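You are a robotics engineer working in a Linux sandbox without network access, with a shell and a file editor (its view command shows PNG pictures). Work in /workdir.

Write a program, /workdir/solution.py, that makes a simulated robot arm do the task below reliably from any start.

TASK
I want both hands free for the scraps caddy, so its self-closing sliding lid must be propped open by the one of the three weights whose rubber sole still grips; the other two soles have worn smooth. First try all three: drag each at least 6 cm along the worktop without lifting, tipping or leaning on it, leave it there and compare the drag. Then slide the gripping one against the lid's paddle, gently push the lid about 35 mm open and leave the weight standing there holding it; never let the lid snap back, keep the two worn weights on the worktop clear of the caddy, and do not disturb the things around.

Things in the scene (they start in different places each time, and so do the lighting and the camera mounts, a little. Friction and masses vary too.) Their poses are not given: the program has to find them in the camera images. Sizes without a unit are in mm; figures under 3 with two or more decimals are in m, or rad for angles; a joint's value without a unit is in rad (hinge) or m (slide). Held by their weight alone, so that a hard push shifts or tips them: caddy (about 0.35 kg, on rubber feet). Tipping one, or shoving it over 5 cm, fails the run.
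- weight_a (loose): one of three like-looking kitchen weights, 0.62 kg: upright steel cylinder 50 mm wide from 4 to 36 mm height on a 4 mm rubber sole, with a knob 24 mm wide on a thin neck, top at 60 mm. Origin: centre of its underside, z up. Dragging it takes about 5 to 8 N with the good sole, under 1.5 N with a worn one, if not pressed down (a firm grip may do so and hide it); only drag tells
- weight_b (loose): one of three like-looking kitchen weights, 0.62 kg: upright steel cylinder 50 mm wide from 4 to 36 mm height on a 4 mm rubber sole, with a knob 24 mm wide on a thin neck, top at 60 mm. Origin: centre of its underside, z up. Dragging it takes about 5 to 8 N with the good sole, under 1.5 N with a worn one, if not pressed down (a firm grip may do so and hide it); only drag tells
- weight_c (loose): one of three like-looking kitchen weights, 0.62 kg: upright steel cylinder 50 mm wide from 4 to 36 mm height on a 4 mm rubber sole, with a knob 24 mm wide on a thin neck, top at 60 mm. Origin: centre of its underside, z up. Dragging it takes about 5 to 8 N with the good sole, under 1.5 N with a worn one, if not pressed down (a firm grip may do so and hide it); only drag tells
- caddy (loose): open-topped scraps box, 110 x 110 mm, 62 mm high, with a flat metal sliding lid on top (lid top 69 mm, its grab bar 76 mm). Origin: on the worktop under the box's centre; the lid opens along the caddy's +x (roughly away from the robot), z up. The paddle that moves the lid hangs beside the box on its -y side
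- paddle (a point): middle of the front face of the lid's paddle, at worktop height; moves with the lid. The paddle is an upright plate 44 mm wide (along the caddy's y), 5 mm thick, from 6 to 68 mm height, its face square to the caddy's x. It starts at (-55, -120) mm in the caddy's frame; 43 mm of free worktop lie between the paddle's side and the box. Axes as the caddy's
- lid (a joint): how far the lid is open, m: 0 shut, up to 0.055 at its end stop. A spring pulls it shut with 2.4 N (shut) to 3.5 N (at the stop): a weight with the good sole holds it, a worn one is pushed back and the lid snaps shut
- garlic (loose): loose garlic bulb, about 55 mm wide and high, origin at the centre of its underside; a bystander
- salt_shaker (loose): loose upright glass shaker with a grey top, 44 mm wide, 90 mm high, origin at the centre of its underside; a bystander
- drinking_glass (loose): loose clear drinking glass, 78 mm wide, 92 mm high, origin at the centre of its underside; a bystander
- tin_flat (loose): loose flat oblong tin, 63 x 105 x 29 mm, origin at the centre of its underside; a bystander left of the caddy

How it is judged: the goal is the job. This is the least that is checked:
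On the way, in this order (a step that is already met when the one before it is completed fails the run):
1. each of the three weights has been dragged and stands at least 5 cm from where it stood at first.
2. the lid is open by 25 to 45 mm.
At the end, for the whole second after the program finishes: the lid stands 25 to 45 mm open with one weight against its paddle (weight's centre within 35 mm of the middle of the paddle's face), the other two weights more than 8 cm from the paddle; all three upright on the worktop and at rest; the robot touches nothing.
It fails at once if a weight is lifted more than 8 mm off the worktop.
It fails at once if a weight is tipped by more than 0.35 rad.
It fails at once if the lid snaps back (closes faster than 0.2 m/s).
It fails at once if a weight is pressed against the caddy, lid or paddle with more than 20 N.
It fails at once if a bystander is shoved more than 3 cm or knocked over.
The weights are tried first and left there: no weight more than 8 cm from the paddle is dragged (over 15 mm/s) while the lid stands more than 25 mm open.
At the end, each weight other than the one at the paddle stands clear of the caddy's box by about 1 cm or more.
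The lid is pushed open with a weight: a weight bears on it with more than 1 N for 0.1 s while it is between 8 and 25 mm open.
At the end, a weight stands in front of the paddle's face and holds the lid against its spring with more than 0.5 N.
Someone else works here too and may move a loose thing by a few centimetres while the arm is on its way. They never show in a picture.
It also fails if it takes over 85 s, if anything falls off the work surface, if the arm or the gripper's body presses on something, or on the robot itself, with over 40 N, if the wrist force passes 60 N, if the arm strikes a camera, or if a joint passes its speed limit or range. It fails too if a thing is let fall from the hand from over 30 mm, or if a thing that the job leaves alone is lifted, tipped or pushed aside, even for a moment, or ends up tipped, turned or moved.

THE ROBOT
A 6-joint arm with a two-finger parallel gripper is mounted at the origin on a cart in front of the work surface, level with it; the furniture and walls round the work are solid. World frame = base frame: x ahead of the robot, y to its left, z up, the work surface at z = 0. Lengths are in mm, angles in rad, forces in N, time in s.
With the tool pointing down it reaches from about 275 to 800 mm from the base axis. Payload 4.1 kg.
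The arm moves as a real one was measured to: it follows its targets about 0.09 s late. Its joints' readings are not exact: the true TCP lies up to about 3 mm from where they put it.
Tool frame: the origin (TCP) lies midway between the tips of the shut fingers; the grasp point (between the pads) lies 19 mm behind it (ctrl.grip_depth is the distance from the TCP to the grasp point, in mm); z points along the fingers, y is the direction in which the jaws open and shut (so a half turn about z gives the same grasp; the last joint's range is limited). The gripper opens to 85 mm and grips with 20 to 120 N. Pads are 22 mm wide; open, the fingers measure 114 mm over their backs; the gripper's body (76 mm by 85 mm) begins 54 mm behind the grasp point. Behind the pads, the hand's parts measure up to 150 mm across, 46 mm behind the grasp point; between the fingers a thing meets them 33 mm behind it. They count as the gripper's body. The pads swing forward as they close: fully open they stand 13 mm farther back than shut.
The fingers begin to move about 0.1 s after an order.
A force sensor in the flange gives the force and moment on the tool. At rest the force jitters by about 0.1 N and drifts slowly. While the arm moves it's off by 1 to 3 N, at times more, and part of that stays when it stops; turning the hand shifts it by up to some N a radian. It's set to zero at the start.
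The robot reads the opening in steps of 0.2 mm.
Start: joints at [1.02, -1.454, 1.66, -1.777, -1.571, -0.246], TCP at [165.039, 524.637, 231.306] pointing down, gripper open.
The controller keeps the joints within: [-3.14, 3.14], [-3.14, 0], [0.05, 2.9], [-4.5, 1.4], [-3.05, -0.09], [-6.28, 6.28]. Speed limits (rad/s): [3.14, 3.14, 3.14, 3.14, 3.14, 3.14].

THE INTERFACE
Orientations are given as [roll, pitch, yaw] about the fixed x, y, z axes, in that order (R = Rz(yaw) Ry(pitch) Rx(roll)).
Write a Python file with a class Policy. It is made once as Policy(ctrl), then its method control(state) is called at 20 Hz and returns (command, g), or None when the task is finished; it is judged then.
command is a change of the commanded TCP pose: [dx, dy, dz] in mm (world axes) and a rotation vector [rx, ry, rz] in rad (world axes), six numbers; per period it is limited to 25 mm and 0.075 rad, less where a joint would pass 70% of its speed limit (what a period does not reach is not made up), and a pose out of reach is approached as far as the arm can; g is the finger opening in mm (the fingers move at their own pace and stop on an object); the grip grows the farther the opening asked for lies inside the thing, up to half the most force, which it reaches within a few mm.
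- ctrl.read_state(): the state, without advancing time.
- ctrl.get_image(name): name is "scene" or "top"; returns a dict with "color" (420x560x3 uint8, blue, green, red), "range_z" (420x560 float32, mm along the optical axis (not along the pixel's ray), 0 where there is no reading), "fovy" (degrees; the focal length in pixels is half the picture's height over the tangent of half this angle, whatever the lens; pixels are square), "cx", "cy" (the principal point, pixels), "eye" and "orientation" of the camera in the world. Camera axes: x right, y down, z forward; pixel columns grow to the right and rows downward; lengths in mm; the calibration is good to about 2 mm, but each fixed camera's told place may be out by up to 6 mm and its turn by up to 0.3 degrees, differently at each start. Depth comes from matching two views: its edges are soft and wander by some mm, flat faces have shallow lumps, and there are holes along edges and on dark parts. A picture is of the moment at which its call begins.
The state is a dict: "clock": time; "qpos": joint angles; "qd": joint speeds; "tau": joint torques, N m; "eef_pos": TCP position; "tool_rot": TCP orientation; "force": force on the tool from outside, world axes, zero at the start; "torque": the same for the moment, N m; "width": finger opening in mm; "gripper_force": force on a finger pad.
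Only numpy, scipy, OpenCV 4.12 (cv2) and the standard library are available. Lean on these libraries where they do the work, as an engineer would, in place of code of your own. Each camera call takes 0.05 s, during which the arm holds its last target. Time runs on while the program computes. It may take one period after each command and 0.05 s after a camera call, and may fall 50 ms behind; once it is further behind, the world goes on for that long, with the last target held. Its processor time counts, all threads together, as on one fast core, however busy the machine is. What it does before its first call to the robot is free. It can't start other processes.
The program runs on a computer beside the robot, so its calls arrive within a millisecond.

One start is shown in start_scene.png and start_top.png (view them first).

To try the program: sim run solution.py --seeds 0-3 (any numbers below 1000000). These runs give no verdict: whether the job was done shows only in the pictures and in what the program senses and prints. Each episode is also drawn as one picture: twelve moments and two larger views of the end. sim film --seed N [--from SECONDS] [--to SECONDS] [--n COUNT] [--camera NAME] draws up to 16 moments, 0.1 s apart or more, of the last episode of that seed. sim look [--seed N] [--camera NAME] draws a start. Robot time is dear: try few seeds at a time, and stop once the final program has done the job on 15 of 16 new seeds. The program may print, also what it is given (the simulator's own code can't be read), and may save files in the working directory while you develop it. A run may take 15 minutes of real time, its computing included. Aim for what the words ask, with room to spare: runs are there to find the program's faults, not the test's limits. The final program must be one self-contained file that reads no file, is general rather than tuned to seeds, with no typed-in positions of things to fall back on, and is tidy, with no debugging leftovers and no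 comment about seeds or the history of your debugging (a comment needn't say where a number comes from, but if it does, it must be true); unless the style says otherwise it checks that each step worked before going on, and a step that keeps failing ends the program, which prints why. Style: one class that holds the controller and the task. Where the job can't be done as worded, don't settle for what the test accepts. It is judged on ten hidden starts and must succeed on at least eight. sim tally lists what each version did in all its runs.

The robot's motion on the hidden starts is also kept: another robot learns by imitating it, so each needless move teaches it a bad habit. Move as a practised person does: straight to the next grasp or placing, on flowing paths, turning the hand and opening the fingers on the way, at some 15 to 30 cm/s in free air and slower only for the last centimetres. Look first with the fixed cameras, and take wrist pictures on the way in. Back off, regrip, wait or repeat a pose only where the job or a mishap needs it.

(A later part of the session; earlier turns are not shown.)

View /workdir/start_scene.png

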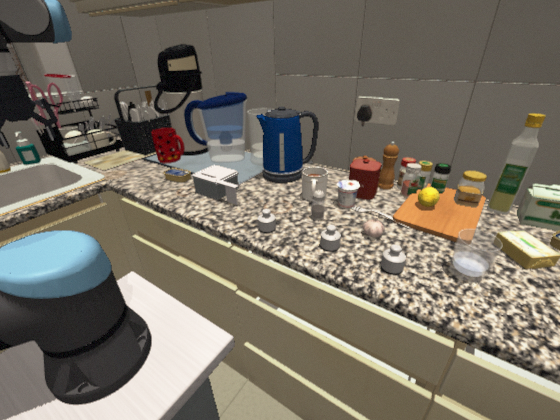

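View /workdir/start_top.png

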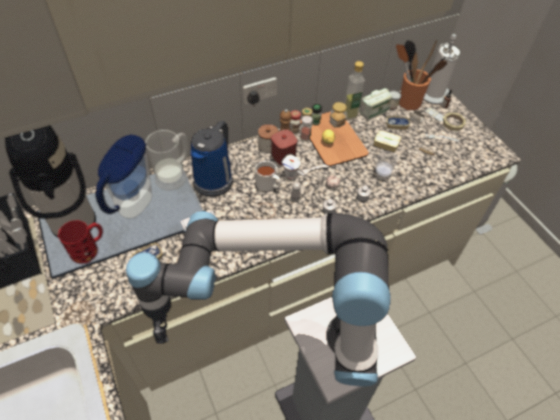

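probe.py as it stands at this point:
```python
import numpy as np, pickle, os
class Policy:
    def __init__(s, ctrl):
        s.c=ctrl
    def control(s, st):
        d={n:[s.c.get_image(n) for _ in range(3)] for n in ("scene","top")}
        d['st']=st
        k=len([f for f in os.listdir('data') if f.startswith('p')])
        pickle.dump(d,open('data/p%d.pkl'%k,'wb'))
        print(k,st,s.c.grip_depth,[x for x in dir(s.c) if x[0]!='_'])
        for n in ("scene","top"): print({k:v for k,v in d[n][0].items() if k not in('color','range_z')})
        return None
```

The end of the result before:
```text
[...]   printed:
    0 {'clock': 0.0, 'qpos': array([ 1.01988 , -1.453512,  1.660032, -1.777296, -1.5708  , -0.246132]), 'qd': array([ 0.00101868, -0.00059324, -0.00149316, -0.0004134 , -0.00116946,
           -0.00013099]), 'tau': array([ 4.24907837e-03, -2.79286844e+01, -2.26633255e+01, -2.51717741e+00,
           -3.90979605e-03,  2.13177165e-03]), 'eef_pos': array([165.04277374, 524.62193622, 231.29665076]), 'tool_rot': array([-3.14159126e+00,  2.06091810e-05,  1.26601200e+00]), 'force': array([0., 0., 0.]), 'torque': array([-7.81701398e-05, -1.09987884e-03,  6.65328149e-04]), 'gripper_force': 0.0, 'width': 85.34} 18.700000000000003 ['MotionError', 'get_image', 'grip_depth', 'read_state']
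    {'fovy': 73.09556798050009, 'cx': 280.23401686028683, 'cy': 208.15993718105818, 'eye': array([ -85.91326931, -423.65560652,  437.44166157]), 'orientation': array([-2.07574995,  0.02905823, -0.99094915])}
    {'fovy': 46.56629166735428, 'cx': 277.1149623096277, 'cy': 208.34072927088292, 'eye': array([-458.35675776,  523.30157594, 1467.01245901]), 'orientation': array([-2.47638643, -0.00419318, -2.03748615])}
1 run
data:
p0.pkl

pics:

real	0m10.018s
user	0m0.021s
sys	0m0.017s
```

```bash
cd /workdir; sed -i '/print(k,st/d; /print({k/d' probe.py; sed -i 's/        return None/        print(k, st["eef_pos"], st["qpos"], d["scene"][0]["eye"], d["top"][0]["eye"])\n        return None/' probe.py; sim run probe.py --seeds 1-9 | grep -v peaks
cat > viz.py <<'E'
import numpy as np, pickle, cv2, sys
from scipy.spatial.transform import Rotation as R
def cloud(im,z=None):
    z=im['range_z'] if z is None else z
    f=210/np.tan(np.radians(im['fovy'])/2)
    v,u=np.mgrid[:420,:560]
    p=np.stack([(u-im['cx'])/f*z,(v-im['cy'])/f*z,z],-1)
    return p@R.from_euler('xyz',im['orientation']).as_matrix().T+im['eye']
if __name__=='__main__':
    T=[];U=[]
    for k in range(10):
        d=pickle.load(open(f'data/p{k}.pkl','rb'))
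        T.append(cv2.resize(d['scene'][0]['color'][120:320,100:540],None,fx=2,fy=2,interpolation=cv2.INTER_CUBIC))
        U.append(cv2.resize(d['top'][0]['color'][100:300,60:500],None,fx=2,fy=2,interpolation=cv2.INTER_CUBIC))
    cv2.imwrite('pics/a.png',np.vstack([np.hstack(T[i:i+2]) for i in range(0,10,2)]))
    cv2.imwrite('pics/b.png',np.vstack([np.hstack(U[i:i+2]) for i in range(0,10,2)]))
E
python3 viz.py; python3 -c "import matplotlib; print(1)"; sim look --seed 0
```

View /workdir/pics/a.png

View /workdir/pics/b.png

```text
seed 1: ran (1.6 s)
  printed:
    2 [165.03720258 524.63732381 231.29665703] [ 1.019904 -1.453488  1.660008 -1.777308 -1.5708   -0.246096] [ -69.74216624 -405.27076889  440.11080516] [-458.58052751  512.61098139 1462.52870658]
seed 2: ran (1.6 s)
  printed:
    4 [165.02346726 524.63315439 231.28965316] [ 1.019928 -1.453488  1.66002  -1.777296 -1.570812 -0.246072] [ -90.57822562 -423.95557623  446.03382645] [-472.30860486  505.0864158  1491.39767819]
seed 3: ran (1.6 s)
  printed:
    1 [165.03211661 524.64158032 231.30126113] [ 1.019904 -1.453488  1.659996 -1.777296 -1.570776 -0.246096] [ -81.02524415 -412.2794436   450.29783133] [-457.05829454  504.66029437 1486.31458309]
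seed 4: ran (1.6 s)
  printed:
    3 [165.03097247 524.63345023 231.29425717] [ 1.019904 -1.453488  1.660008 -1.777284 -1.570788 -0.246096] [ -74.53708856 -401.46979662  461.76574352] [-456.39045377  510.81770711 1459.12644587]
seed 5: ran (1.6 s)
  printed:
    5 [165.02897069 524.64242018 231.31065892] [ 1.019916 -1.453512  1.660008 -1.77732  -1.570788 -0.24612 ] [ -79.01051652 -395.99582825  438.70863724] [-481.97133055  511.00223575 1489.13464681]
seed 6: ran (1.6 s)
  printed:
    6 [165.0545265  524.62853124 231.30945895] [ 1.01988  -1.453512  1.660008 -1.777308 -1.570824 -0.246084] [ -68.1869949  -395.78293908  462.79092977] [-474.19127344  492.27858195 1490.03278804]
seed 7: ran (1.6 s)
  printed:
    7 [165.04635977 524.64626874 231.30486118] [ 1.019892 -1.453488  1.659996 -1.777332 -1.570788 -0.24612 ] [ -99.84365457 -416.98720958  434.39536196] [-457.26055629  521.53659939 1459.24988049]
seed 8: ran (1.6 s)
  printed:
    8 [165.03441452 524.64532082 231.31807024] [ 1.019904 -1.4535    1.659972 -1.777284 -1.570776 -0.246072] [-100.78506568 -404.19406483  457.59617386] [-483.09967265  517.45554599 1480.99079374]
seed 9: ran (1.6 s)
  printed:
    9 [165.01803079 524.61803661 231.29305124] [ 1.019928 -1.453512  1.660032 -1.77726  -1.570824 -0.246084] [ -89.37591231 -391.47952774  438.01502582] [-484.36996107  506.21227915 1486.38076163]
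9 run
picture: /workdir/pics/look_1.png
Traceback (most recent call last):
  File "<string>", line 1, in <module>
    import matplotlib; print(1)
    ^^^^^^^^^^^^^^^^^
ModuleNotFoundError: No module named 'matplotlib'
```

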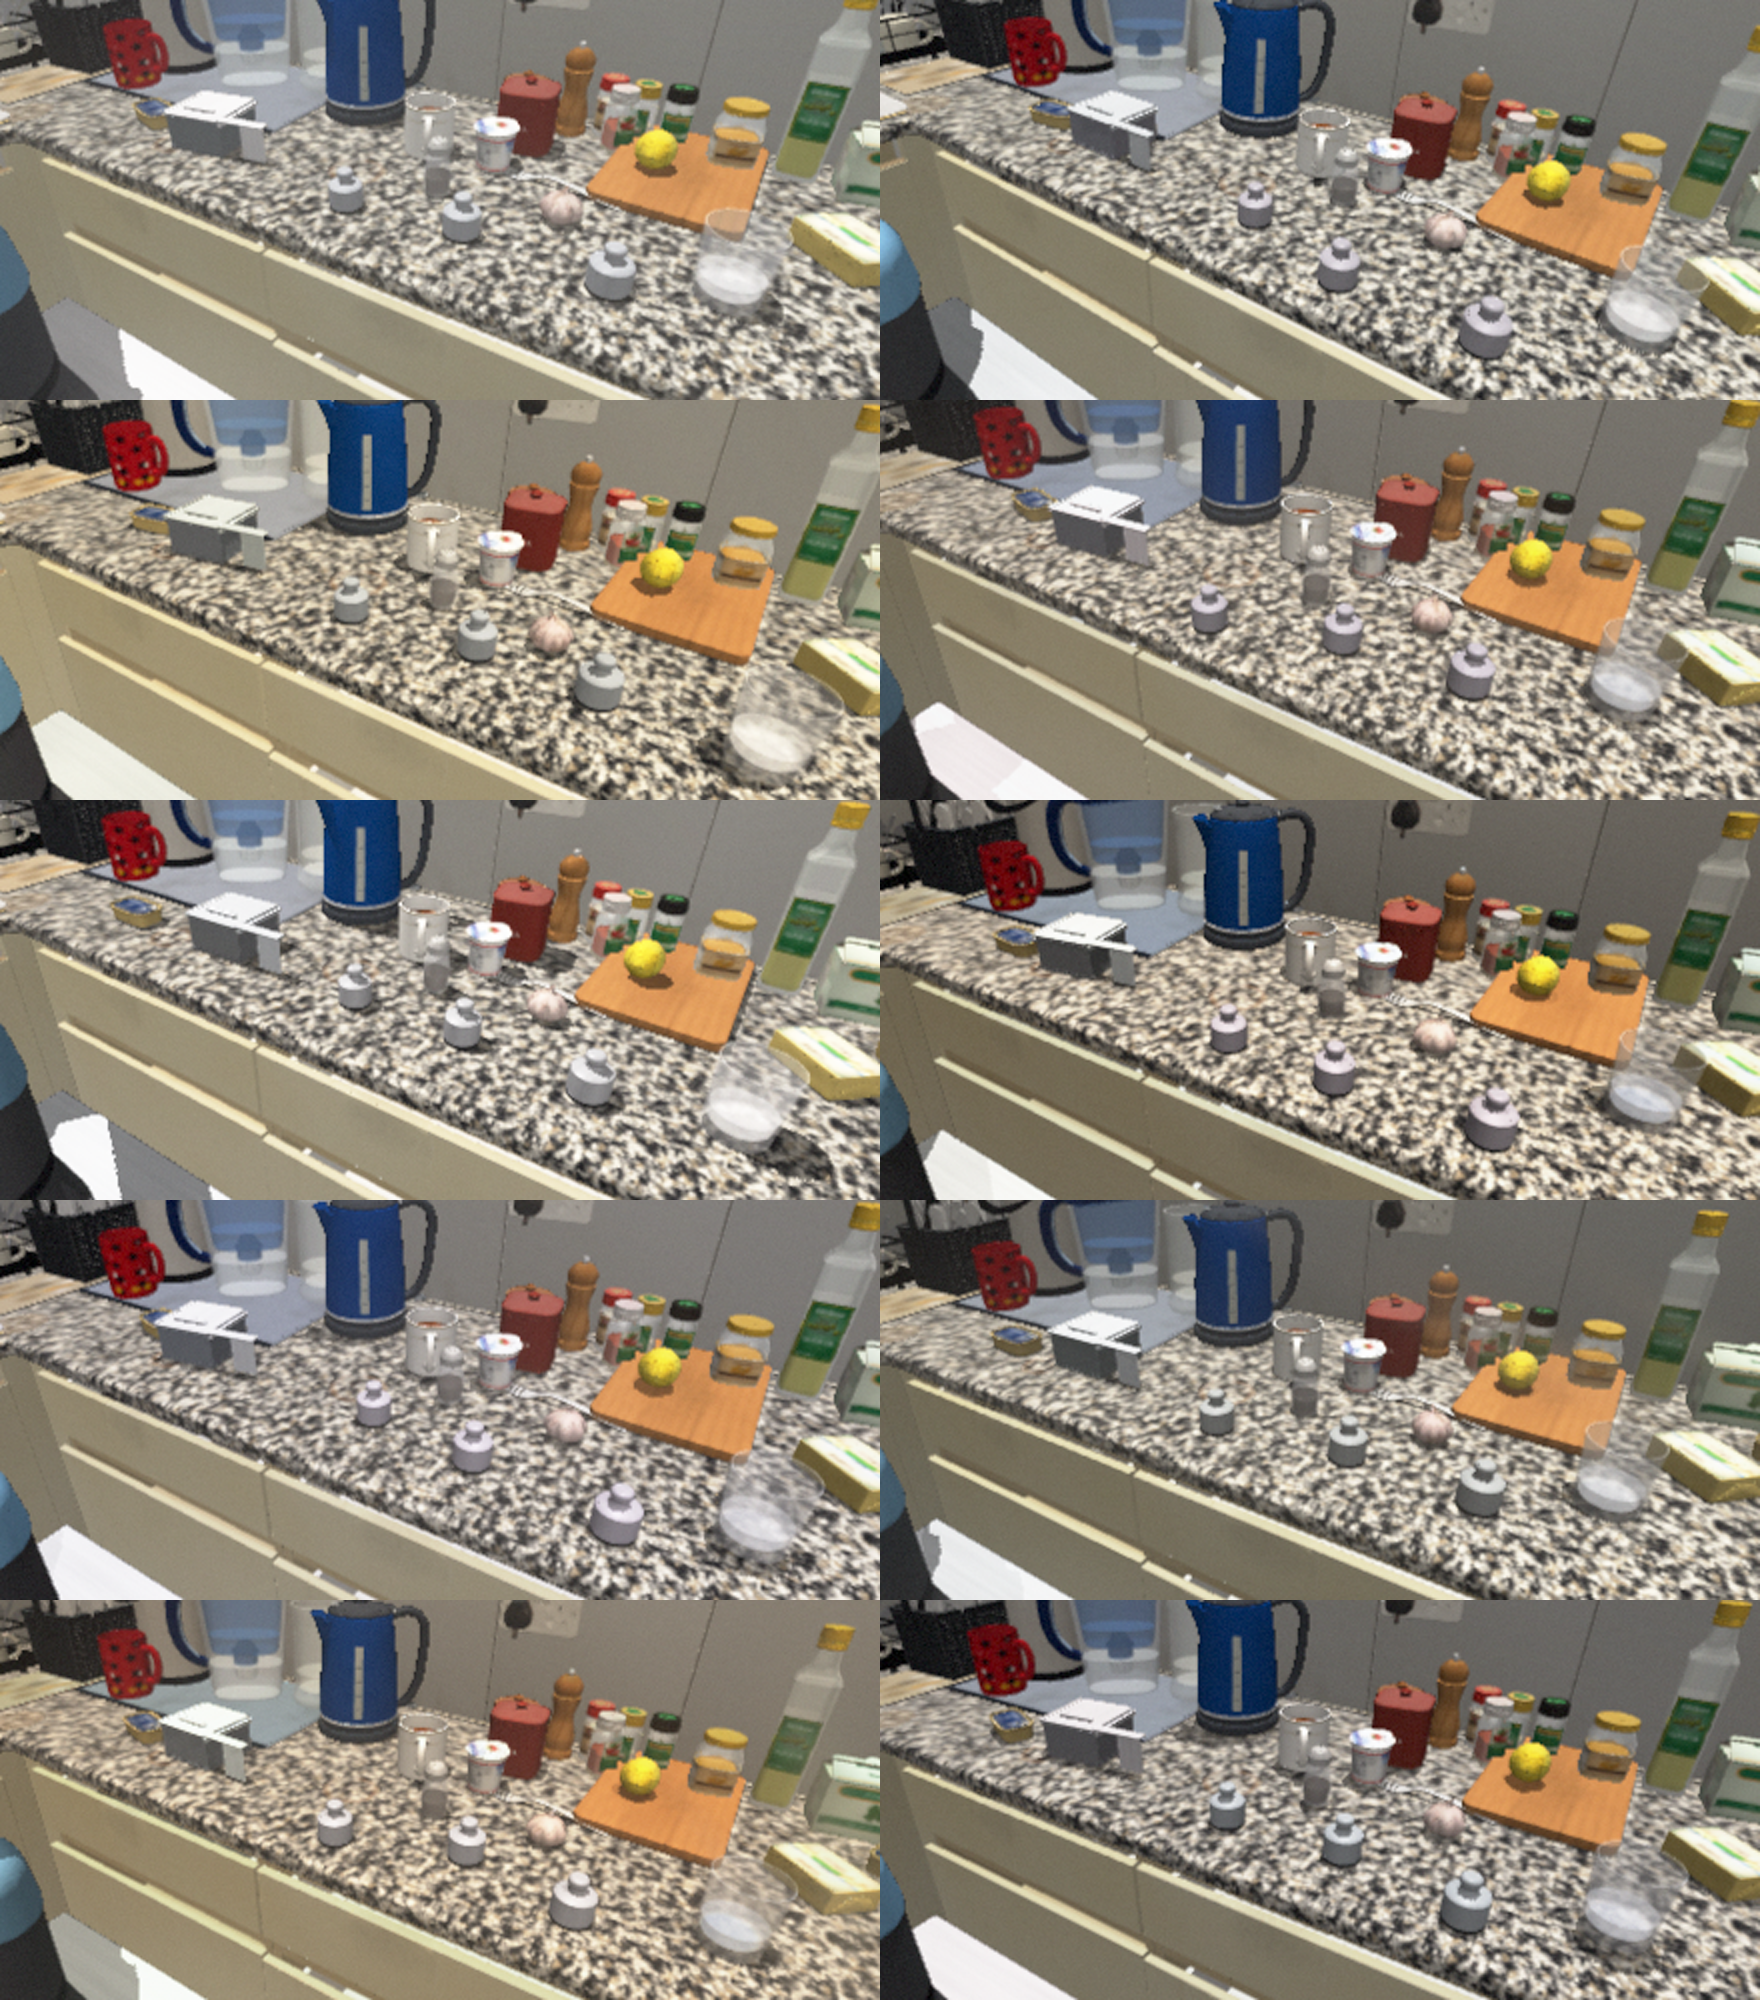

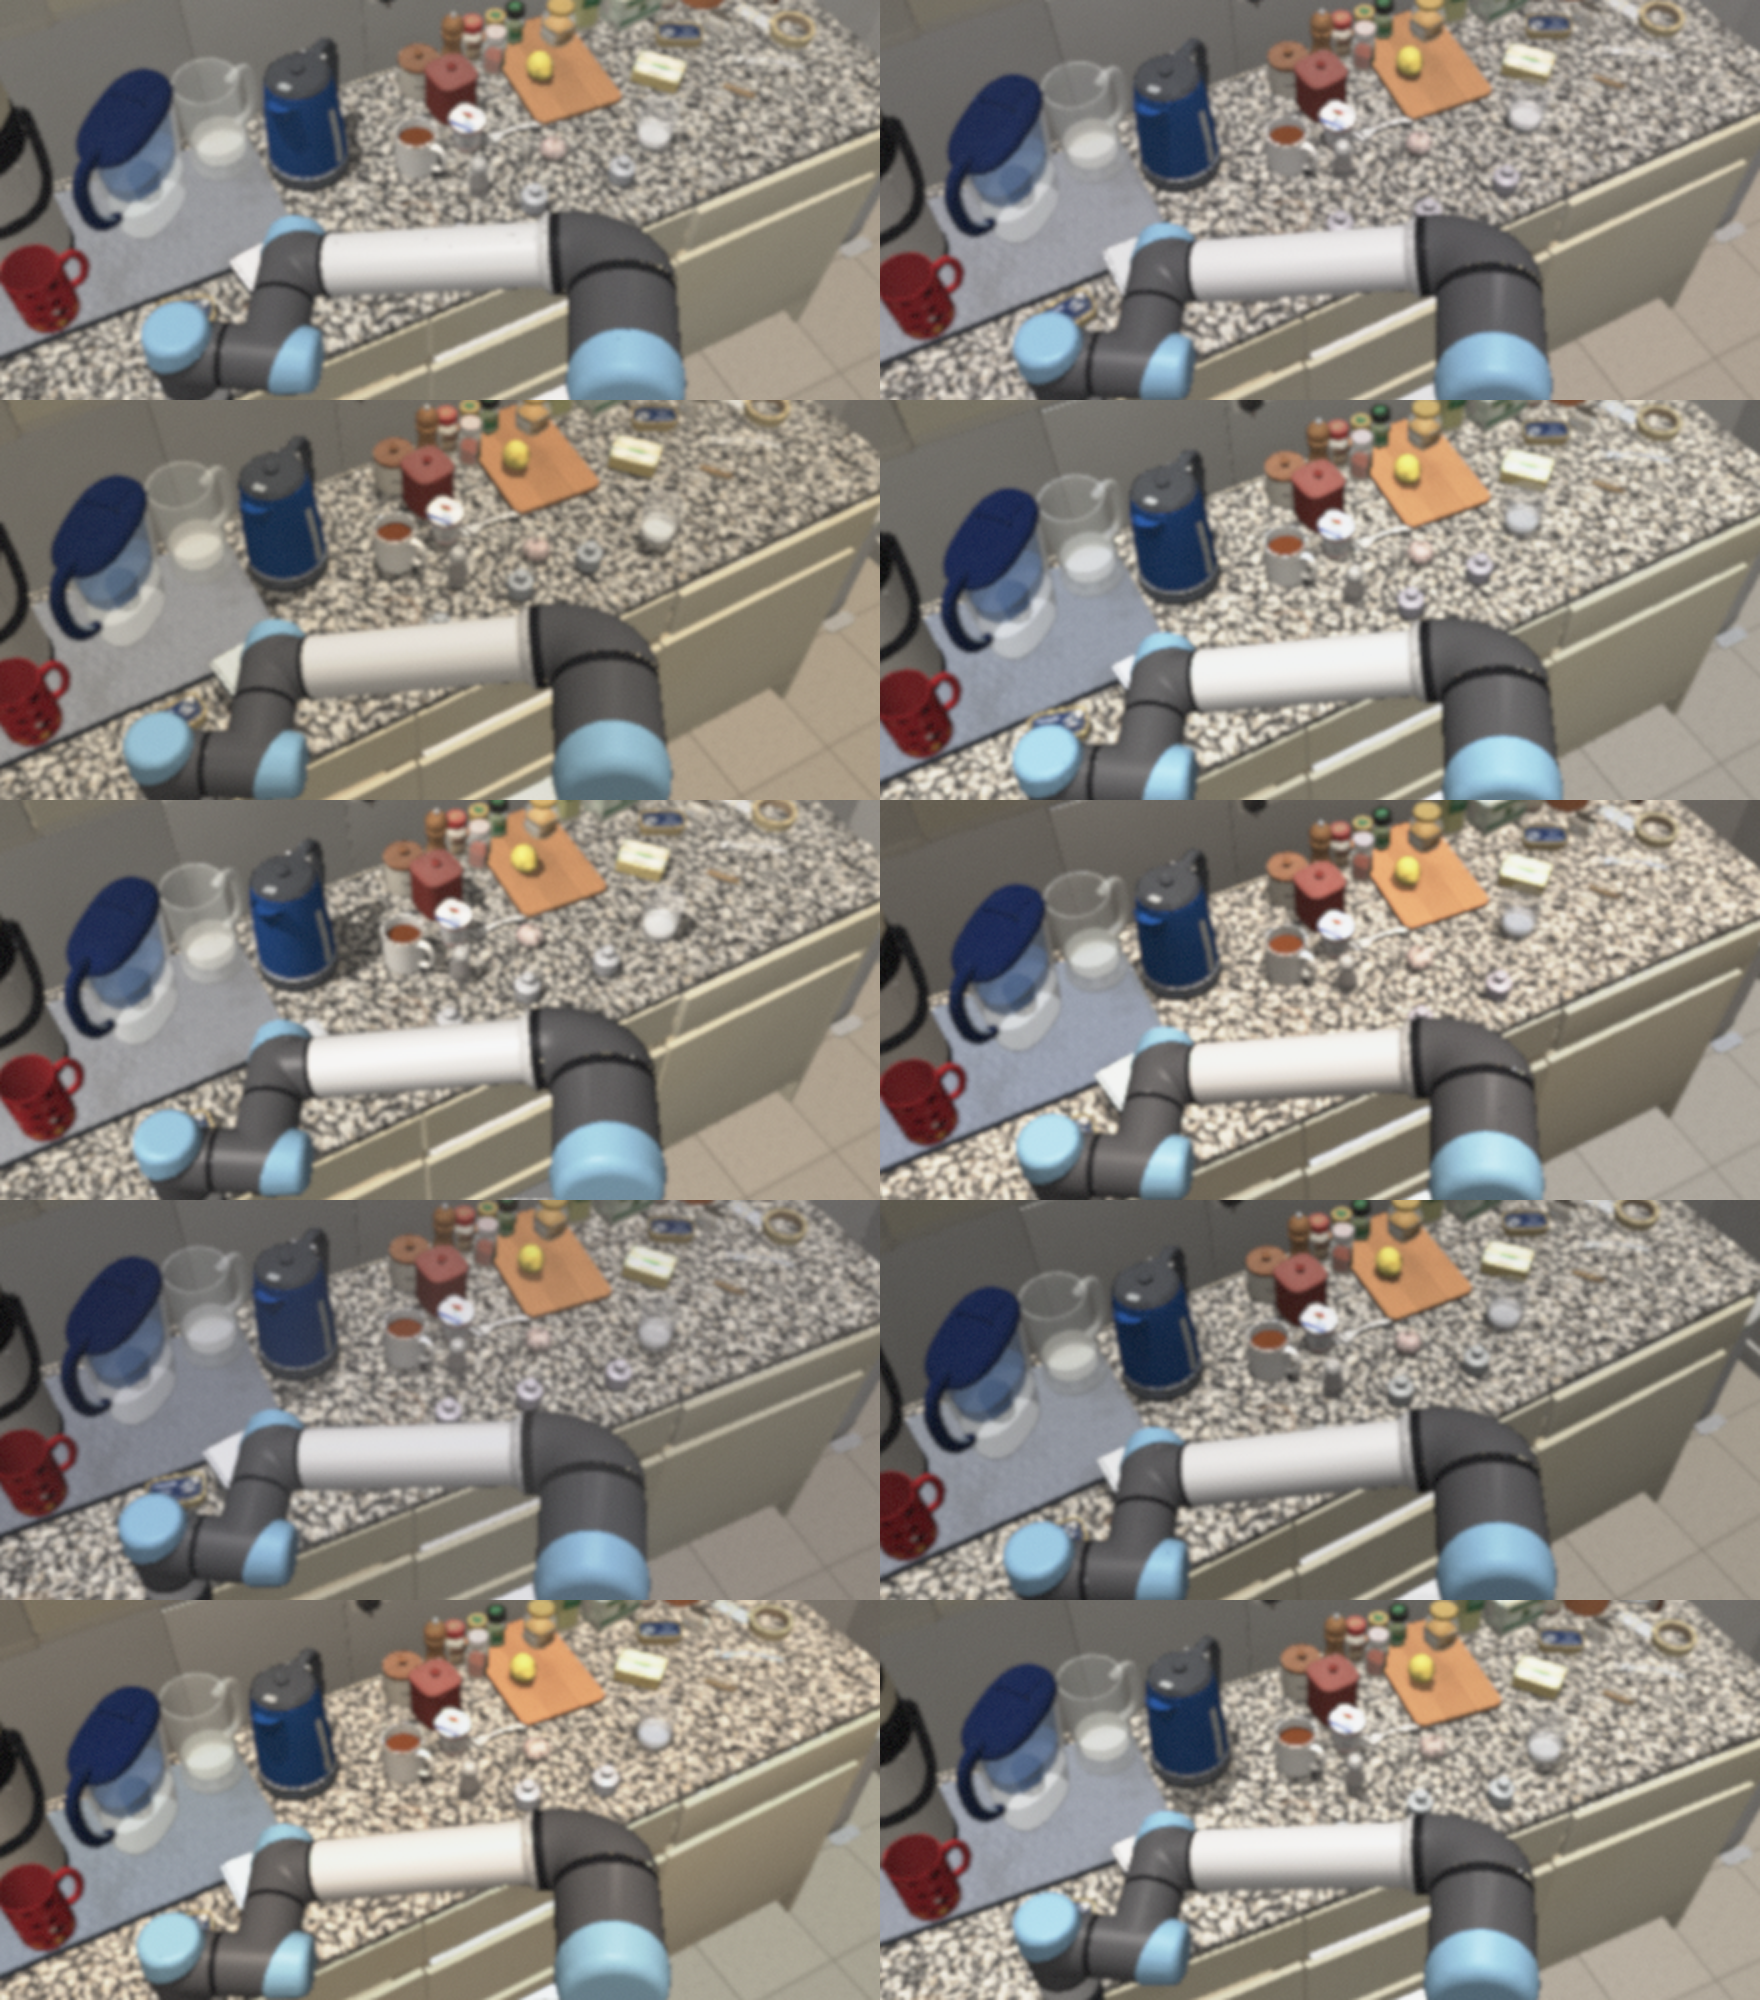

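```bash
cd /workdir; cat > viz2.py <<'E'
from viz import *
def plan(im,z=None,s=1.0,x0=250,x1=850,y0=-500,y1=600):
    P=cloud(im,z)[(im['range_z'] if z is None else z)>0]
    P=P[(P[:,2]<200)&(P[:,2]>-40)];P=P[np.argsort(P[:,2])]
    img=np.zeros((int((x1-x0)*s),int((y1-y0)*s),3),np.uint8)
    col=cv2.applyColorMap(np.clip((P[:,2]+15)*2.4,0,255).astype(np.uint8)[:,None],cv2.COLORMAP_TURBO)[:,0]
    for p,c in zip(P,col): cv2.circle(img,(int((y1-p[1])*s),int((x1-p[0])*s)),1,c.tolist(),-1)
    for x in range(300,900,100): cv2.line(img,(0,int((x1-x)*s)),(5000,int((x1-x)*s)),(120,)*3);cv2.putText(img,str(x),(0,int((x1-x)*s)),0,.4,(255,)*3)
    for y in range(-400,600,100): cv2.line(img,(int((y1-y)*s),0),(int((y1-y)*s),5000),(120,)*3);cv2.putText(img,str(y),(int((y1-y)*s),12),0,.4,(255,)*3)
    return img
if __name__=='__main__':
    d=pickle.load(open('data/p0.pkl','rb'))
    cv2.imwrite('pics/a.png',np.vstack([plan(d['scene'][0],s=1.5),plan(d['top'][0],s=1.5)]))
    L=[]
    for im in d['scene'][:2]:
        h=cloud(im)[...,2]; c=cv2.applyColorMap(np.clip((h+15)*2.4,0,255).astype(np.uint8),cv2.COLORMAP_TURBO); c[im['range_z']==0]=0
        L.append(c)
    L.append(im['color'])
    cv2.imwrite('pics/b.png',cv2.resize(np.vstack([l[150:290,150:510] for l in L]),None,fx=4.5,fy=4.5,interpolation=0))
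    for n in('scene','top'):
        a,b=[i['range_z'] for i in d[n][:2]];m=(a>0)&(b>0)&(abs(cloud(d[n][0])[...,2])<15);print(np.std((a-b)[m]),np.median(abs(a-b)[m]))
E
python3 viz2.py
```

View /workdir/pics/a.png

View /workdir/pics/b.png

View /workdir/pics/look_1.png

```text
3.1116939 1.3569336
7.7442174 4.7872314
```

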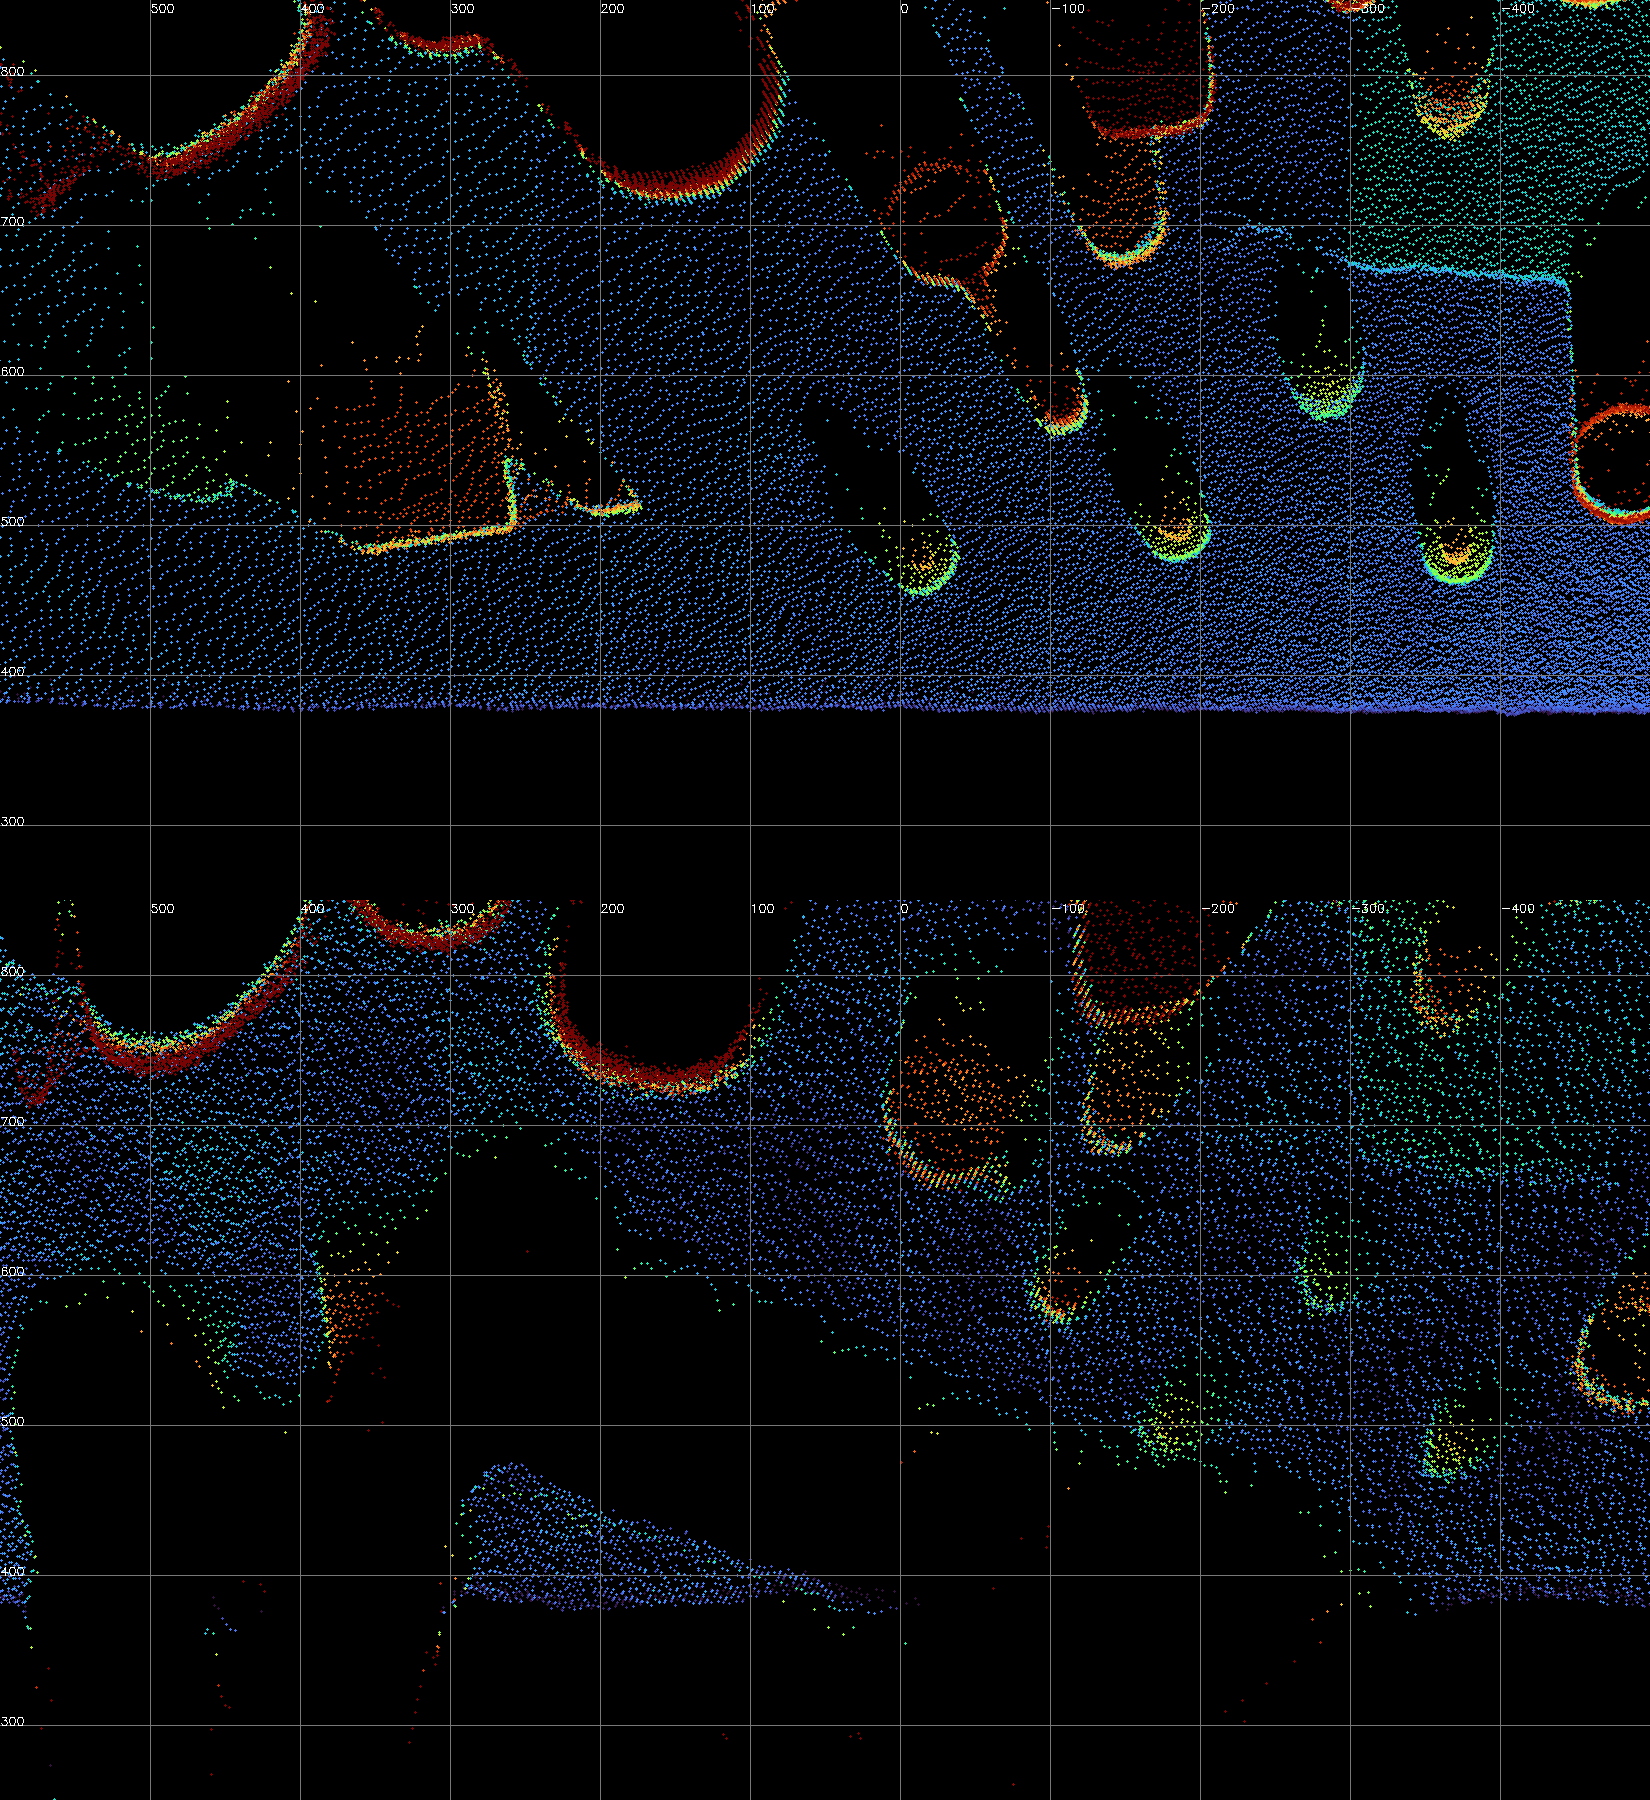

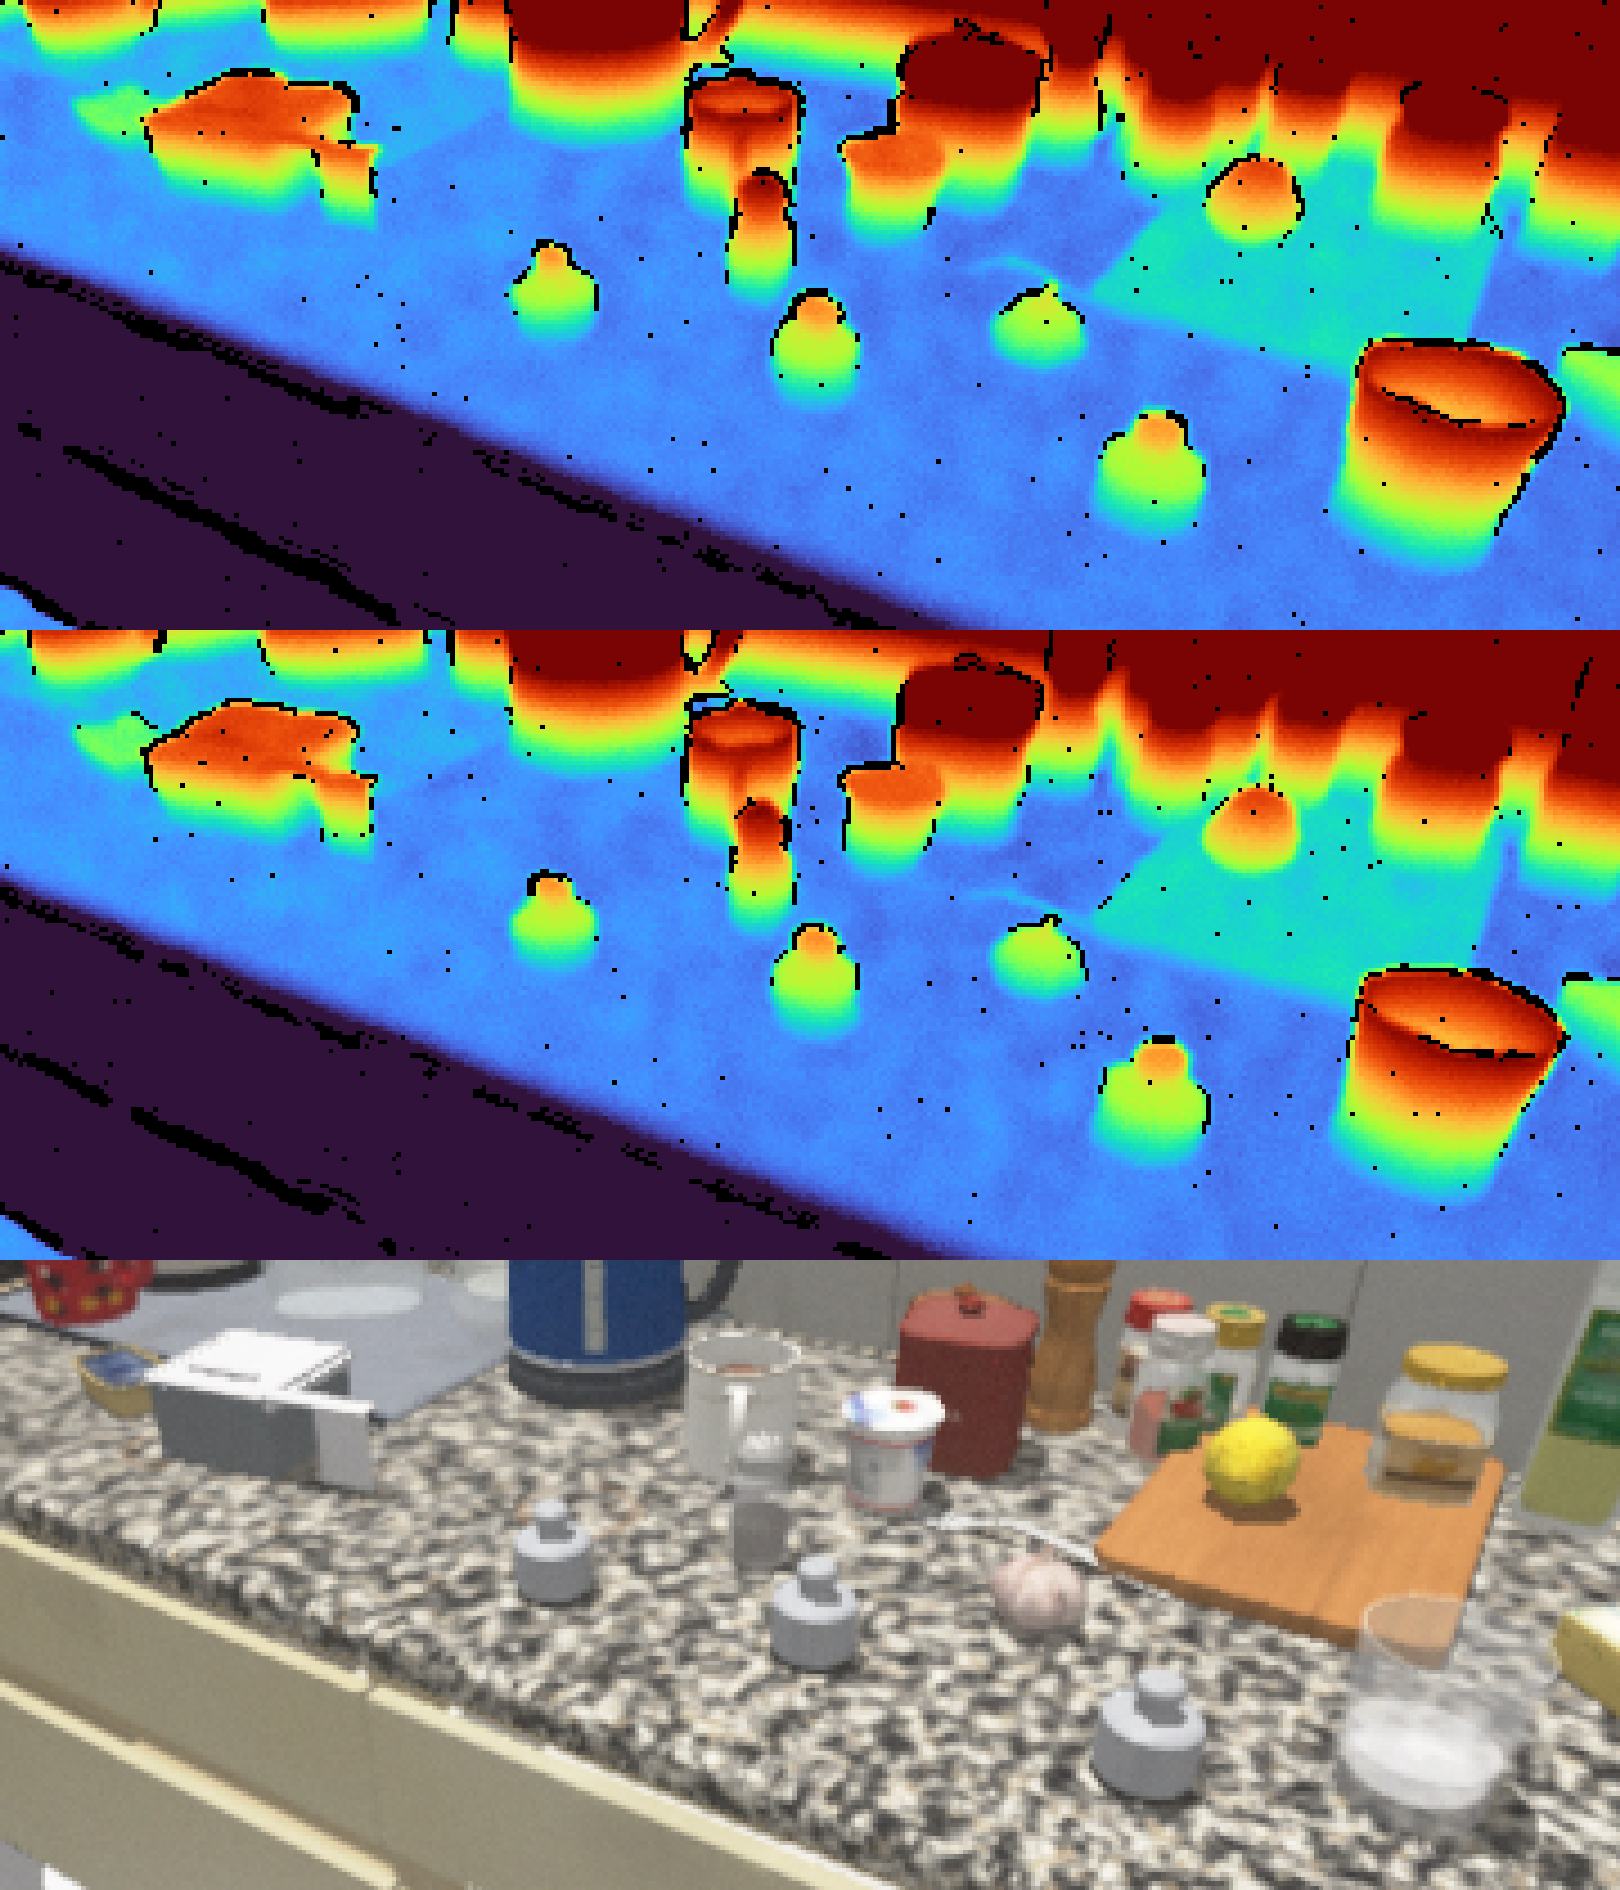

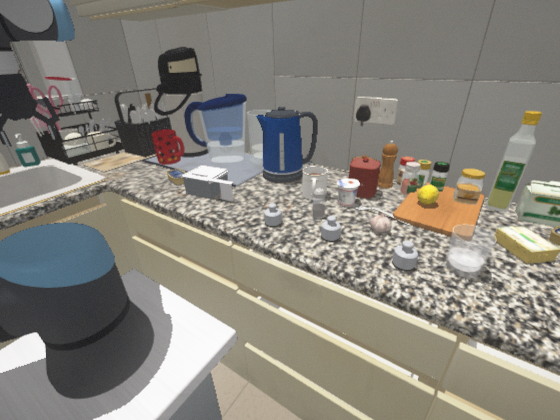

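```bash
cd /workdir; cat > per.py <<'E'
import numpy as np, cv2
from scipy import ndimage
from scipy.optimize import least_squares
from scipy.spatial.transform import Rotation
def raw(im):
    z=im['range_z']; f=210/np.tan(np.radians(im['fovy'])/2)
    k=np.ones((3,3),np.uint8)
    jump=cv2.dilate(z,k)-cv2.erode(np.where(z>0,z,np.float32(1e4)),k)
    v,u=np.nonzero((z>0)&(z<1500)&(jump<0.04*z)); d=z[v,u]
    p=np.stack([(u-im['cx'])/f*d,(v-im['cy'])/f*d,d],-1)
    return p@Rotation.from_euler('xyz',im['orientation']).as_matrix().T+im['eye']
def level(P):
    r=np.hypot(P[:,0],P[:,1]); Q=P[(P[:,0]>275)&(r<850)&(abs(P[:,2])<15)][::5]
    A=np.c_[Q[:,:2],np.ones(len(Q))]; c=np.array([0,0,np.median(Q[:,2])])
    for t in(6,4,2.5,2,2):
        m=abs(Q[:,2]-A@c)<t; c=np.linalg.lstsq(A[m],Q[m,2],rcond=None)[0]
    return c
def blobs(P):
    Q=P[(P[:,0]>275)&(np.hypot(P[:,0],P[:,1])<850)&(P[:,2]>10)&(P[:,2]<130)]
    ij=((Q[:,:2]-[250,-900])/4).astype(int); g=np.zeros((170,450),np.uint8); g[ij[:,0],ij[:,1]]=1
    n,L=cv2.connectedComponents(cv2.dilate(g,np.ones((3,3),np.uint8))); l=L[ij[:,0],ij[:,1]]
    return [Q[l==i] for i in range(1,n) if (l==i).sum()>40]
def box(q): return np.linalg.norm(np.maximum(q,0),axis=-1)+np.minimum(q.max(-1),0)
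def wsd(c,B):
    r=np.linalg.norm(B[:,:2]-c,axis=1)
    return np.minimum(box(np.c_[r-25,B[:,2]-36]),box(np.c_[r-12,B[:,2]-60]))
def csd(p,B,o=0):
    c,s=np.cos(p[2]),np.sin(p[2]); q=np.c_[(B[:,:2]-p[:2])@np.array([[c,-s],[s,c]]),B[:,2]]
    return np.minimum(box(abs(q)-[55,55,69]),box(abs(q-[-52.5+o,-120,37])-[2.5,22,31]))
def weights(P):
    out=[]
    for B in blobs(P):
        top=np.percentile(B[:,2],98)
        if 40<top<70 and np.ptp(B[:,1])<80:
            r=least_squares(wsd,B[:,:2].mean(0)+[10,0],args=(B,),loss='soft_l1',f_scale=1.5)
            out.append((np.mean(np.minimum(abs(r.fun),6)),r.x,top,np.mean(B[:,2]>46),len(B)))
    return sorted(out,key=lambda o:o[0])
def caddy(P):
    best=[]
    for B in blobs(P):
        T=B[abs(B[:,2]-70)<5]
        if 64<np.percentile(B[:,2],98)<82 and len(T)>80:
            c=T[:,:2].mean(0)
            B=P[(P[:,2]>10)&(P[:,2]<80)&(np.linalg.norm(P[:,:2]-c,axis=1)<190)]
            p=np.r_[c,0]
            for t in(30,8):
                b=B[abs(csd(p,B))<t]; r=least_squares(csd,p,args=(b,),loss='soft_l1',f_scale=1.5,x_scale=[1,1,.01]);p=r.x
            best.append((np.mean(abs(r.fun)),p,len(b)))
    return sorted(best,key=lambda o:o[0])
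def pts(im):
    P=raw(im); c=level(P); P[:,2]-=P[:,:2]@c[:2]+c[2]; return P,c
if __name__=='__main__':
    import pickle
    np.set_printoptions(precision=2,suppress=True,linewidth=200)
    for k in range(10):
        d=pickle.load(open(f'data/p{k}.pkl','rb'))
        for j,im in enumerate(d['scene']):
            P,c=pts(im)
            if j==0:
                F=P[(abs(P[:,2])<3)&(P[:,0]>275)]
                print(k,c*[1e3,1e3,1],'edge',[round(np.percentile(F[abs(F[:,1]-y)<30,0],.5)) for y in(-400,-200,0,200)],[ (B[:,:2].mean(0).round().tolist(),round(B[:,2].max())) for B in blobs(P) if B[:,0].mean()<640 and B[:,2].max()>82])
            print('   ',' | '.join('%.2f %.0f %.0f top%.0f k%.2f'%(o[0],*o[1],o[2],o[3]) for o in weights(P)[:4]),' C',' '.join('%.2f %.0f %.0f %.3f %d;'%(o[0],*o[1],o[2]) for o in caddy(P)))
E
python3 per.py
```

```text
0 [-1.64  4.67  4.75] edge [380, 380, 382, 383] [([529.0, -485.0], 90), ([572.0, -112.0], 87)]
    1.18 488 -371 top58 k0.15 | 1.27 503 -183 top60 k0.18 | 1.44 481 -12 top56 k0.09 | 1.78 599 -283 top44 k0.00  C 1.46 545 319 0.159 972;
    1.29 487 -371 top59 k0.13 | 1.35 482 -13 top57 k0.14 | 1.46 503 -183 top59 k0.16 | 1.70 600 -284 top43 k0.00  C 1.58 545 319 0.155 973;
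    1.30 487 -371 top58 k0.15 | 1.34 503 -183 top59 k0.16 | 1.36 481 -12 top56 k0.13 | 1.77 599 -283 top43 k0.00  C 1.63 545 319 0.150 975;
1 [ 1.58 -3.25 -1.55] edge [382, 381, 384, 381] [([556.0, -499.0], 89), ([612.0, -114.0], 86)]
    1.17 497 -32 top58 k0.11 | 1.25 447 -191 top60 k0.15 | 1.44 446 -366 top60 k0.17 | 1.74 607 -270 top43 k0.00  C 1.63 560 325 0.003 876;
    1.18 498 -32 top58 k0.12 | 1.32 447 -191 top60 k0.13 | 1.41 446 -367 top59 k0.14 | 1.85 608 -270 top44 k0.00  C 1.56 559 325 0.004 916;
    1.16 498 -33 top59 k0.13 | 1.33 447 -192 top62 k0.16 | 1.38 447 -367 top59 k0.14 | 1.84 608 -270 top44 k0.00  C 1.60 560 325 -0.002 884;
2 [ 1.86  3.48 -1.38] edge [385, 385, 385, 386] [([491.0, -510.0], 89), ([585.0, -110.0], 87)]
    1.34 513 -195 top60 k0.16 | 1.43 506 -347 top58 k0.16 | 1.52 494 -10 top56 k0.10 | 1.63 575 -270 top42 k0.00  C 1.70 553 325 0.146 1023;
    1.31 496 -10 top57 k0.11 | 1.31 506 -347 top58 k0.16 | 1.34 513 -195 top58 k0.11 | 1.80 576 -271 top42 k0.00  C 1.75 553 325 0.144 1025;
    1.13 513 -195 top60 k0.17 | 1.39 494 -10 top57 k0.11 | 1.44 506 -347 top59 k0.15 | 1.82 577 -270 top41 k0.00  C 1.69 554 324 0.140 1042;
3 [-0.28 -1.09  0.71] edge [380, 380, 379, 379] [([566.0, -499.0], 89), ([566.0, -114.0], 87)]
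    1.42 501 -186 top57 k0.13 | 1.43 508 -347 top60 k0.15 | 1.53 443 -16 top57 k0.13 | 1.86 601 -272 top43 k0.00  C 1.39 552 305 0.083 1037;
    1.41 499 -184 top57 k0.13 | 1.50 508 -348 top59 k0.13 | 1.53 442 -14 top57 k0.13 | 1.88 601 -272 top43 k0.00  C 1.50 552 305 0.083 1030;
    1.41 501 -185 top57 k0.13 | 1.46 443 -14 top57 k0.12 | 1.51 508 -347 top61 k0.16 | 1.69 601 -272 top42 k0.00  C 1.45 552 304 0.093 1021;
4 [ 1.76  4.73 -3.24] edge [382, 383, 380, 381] [([507.0, -509.0], 89), ([594.0, -104.0], 89)]
    1.33 507 -188 top58 k0.13 | 1.38 504 -16 top59 k0.14 | 1.44 490 -360 top59 k0.15 | 1.72 622 -265 top44 k0.00  C 1.38 545 266 0.013 1043;
    1.27 504 -16 top59 k0.18 | 1.42 489 -359 top58 k0.15 | 1.57 508 -188 top58 k0.12 | 1.68 622 -265 top43 k0.00  C 1.46 545 267 0.040 1037;
    1.35 505 -16 top58 k0.12 | 1.37 508 -189 top57 k0.12 | 1.47 490 -360 top58 k0.13 | 1.77 623 -265 top44 k0.00  C 1.62 545 266 0.013 1058;
5 [-1.01 -2.28 -1.32] edge [386, 387, 385, 384] [([572.0, -500.0], 89), ([598.0, -114.0], 88)]
    1.37 454 -183 top60 k0.16 | 1.38 460 -365 top61 k0.16 | 1.52 461 -24 top58 k0.12 | 1.94 595 -266 top47 k0.03  C 1.75 547 346 0.153 1006;
    1.37 460 -364 top61 k0.13 | 1.44 454 -182 top59 k0.14 | 1.45 462 -24 top57 k0.10 | 1.84 595 -267 top47 k0.04  C 1.72 546 346 0.148 1006;
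    1.40 461 -24 top58 k0.10 | 1.43 460 -364 top60 k0.16 | 1.46 455 -182 top59 k0.16 | 1.84 596 -266 top46 k0.02  C 1.69 547 345 0.154 1017;
6 [ 2.28 -0.06  1.71] edge [386, 386, 384, 386] [([518.0, -495.0], 90), ([611.0, -103.0], 87)]
    1.38 466 -369 top61 k0.15 | 1.46 519 -27 top58 k0.12 | 1.47 499 -189 top58 k0.11 | 1.75 615 -275 top43 k0.00  C 1.77 552 349 0.162 1037;
    1.26 467 -369 top60 k0.13 | 1.52 499 -189 top58 k0.12 | 1.60 519 -26 top60 k0.16 | 1.72 614 -274 top44 k0.01  C 1.68 551 350 0.161 1015;
    1.35 467 -370 top60 k0.13 | 1.54 520 -28 top60 k0.16 | 1.58 499 -189 top58 k0.12 | 1.84 615 -275 top44 k0.00  C 1.93 551 350 0.164 1024;
7 [-1.12  0.86 -1.43] edge [381, 381, 381, 381] [([553.0, -496.0], 88), ([571.0, -106.0], 88)]
    1.21 503 -201 top60 k0.14 | 1.30 492 -369 top60 k0.14 | 1.49 478 -11 top56 k0.10 | 1.77 602 -284 top42 k0.00  C 1.58 560 302 -0.004 907;
    1.30 492 -369 top61 k0.14 | 1.41 503 -200 top57 k0.13 | 1.54 477 -10 top57 k0.10 | 1.79 601 -284 top42 k0.00  C 1.59 559 303 0.007 926;
    1.24 504 -201 top60 k0.16 | 1.26 493 -370 top60 k0.13 | 1.40 477 -11 top57 k0.10 | 1.72 601 -283 top43 k0.00  C 1.46 560 302 -0.006 927;
8 [ 5.79 -2.64 -3.76] edge [388, 388, 390, 389] [([516.0, -504.0], 88), ([579.0, -112.0], 85)]
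    1.21 516 -193 top58 k0.14 | 1.43 473 -346 top60 k0.16 | 1.51 453 -18 top57 k0.13 | 1.84 611 -275 top44 k0.00  C 1.91 557 332 -0.024 940;
    1.37 516 -193 top59 k0.15 | 1.41 454 -18 top58 k0.15 | 1.44 473 -346 top60 k0.17 | 1.80 612 -276 top44 k0.00  C 1.72 557 332 -0.018 942;
    1.36 454 -19 top57 k0.15 | 1.42 516 -193 top59 k0.14 | 1.59 472 -346 top60 k0.18 | 1.79 613 -276 top44 k0.00  C 1.81 557 333 -0.015 949;
9 [3.28 3.93 0.63] edge [379, 381, 380, 381] [([500.0, -489.0], 90), ([581.0, -106.0], 86)]
    1.36 478 -16 top60 k0.17 | 1.42 447 -347 top62 k0.16 | 1.61 485 -186 top61 k0.15 | 1.89 609 -285 top43 k0.00  C 1.62 553 318 0.123 1086;
    1.29 478 -17 top59 k0.16 | 1.38 447 -346 top60 k0.14 | 1.61 485 -187 top60 k0.12 | 1.73 609 -283 top44 k0.01  C 1.52 554 319 0.115 1049;
    1.34 478 -16 top60 k0.17 | 1.35 447 -346 top62 k0.17 | 1.61 485 -186 top60 k0.14 | 1.67 609 -283 top42 k0.00  C 1.60 554 318 0.132 1079;
```

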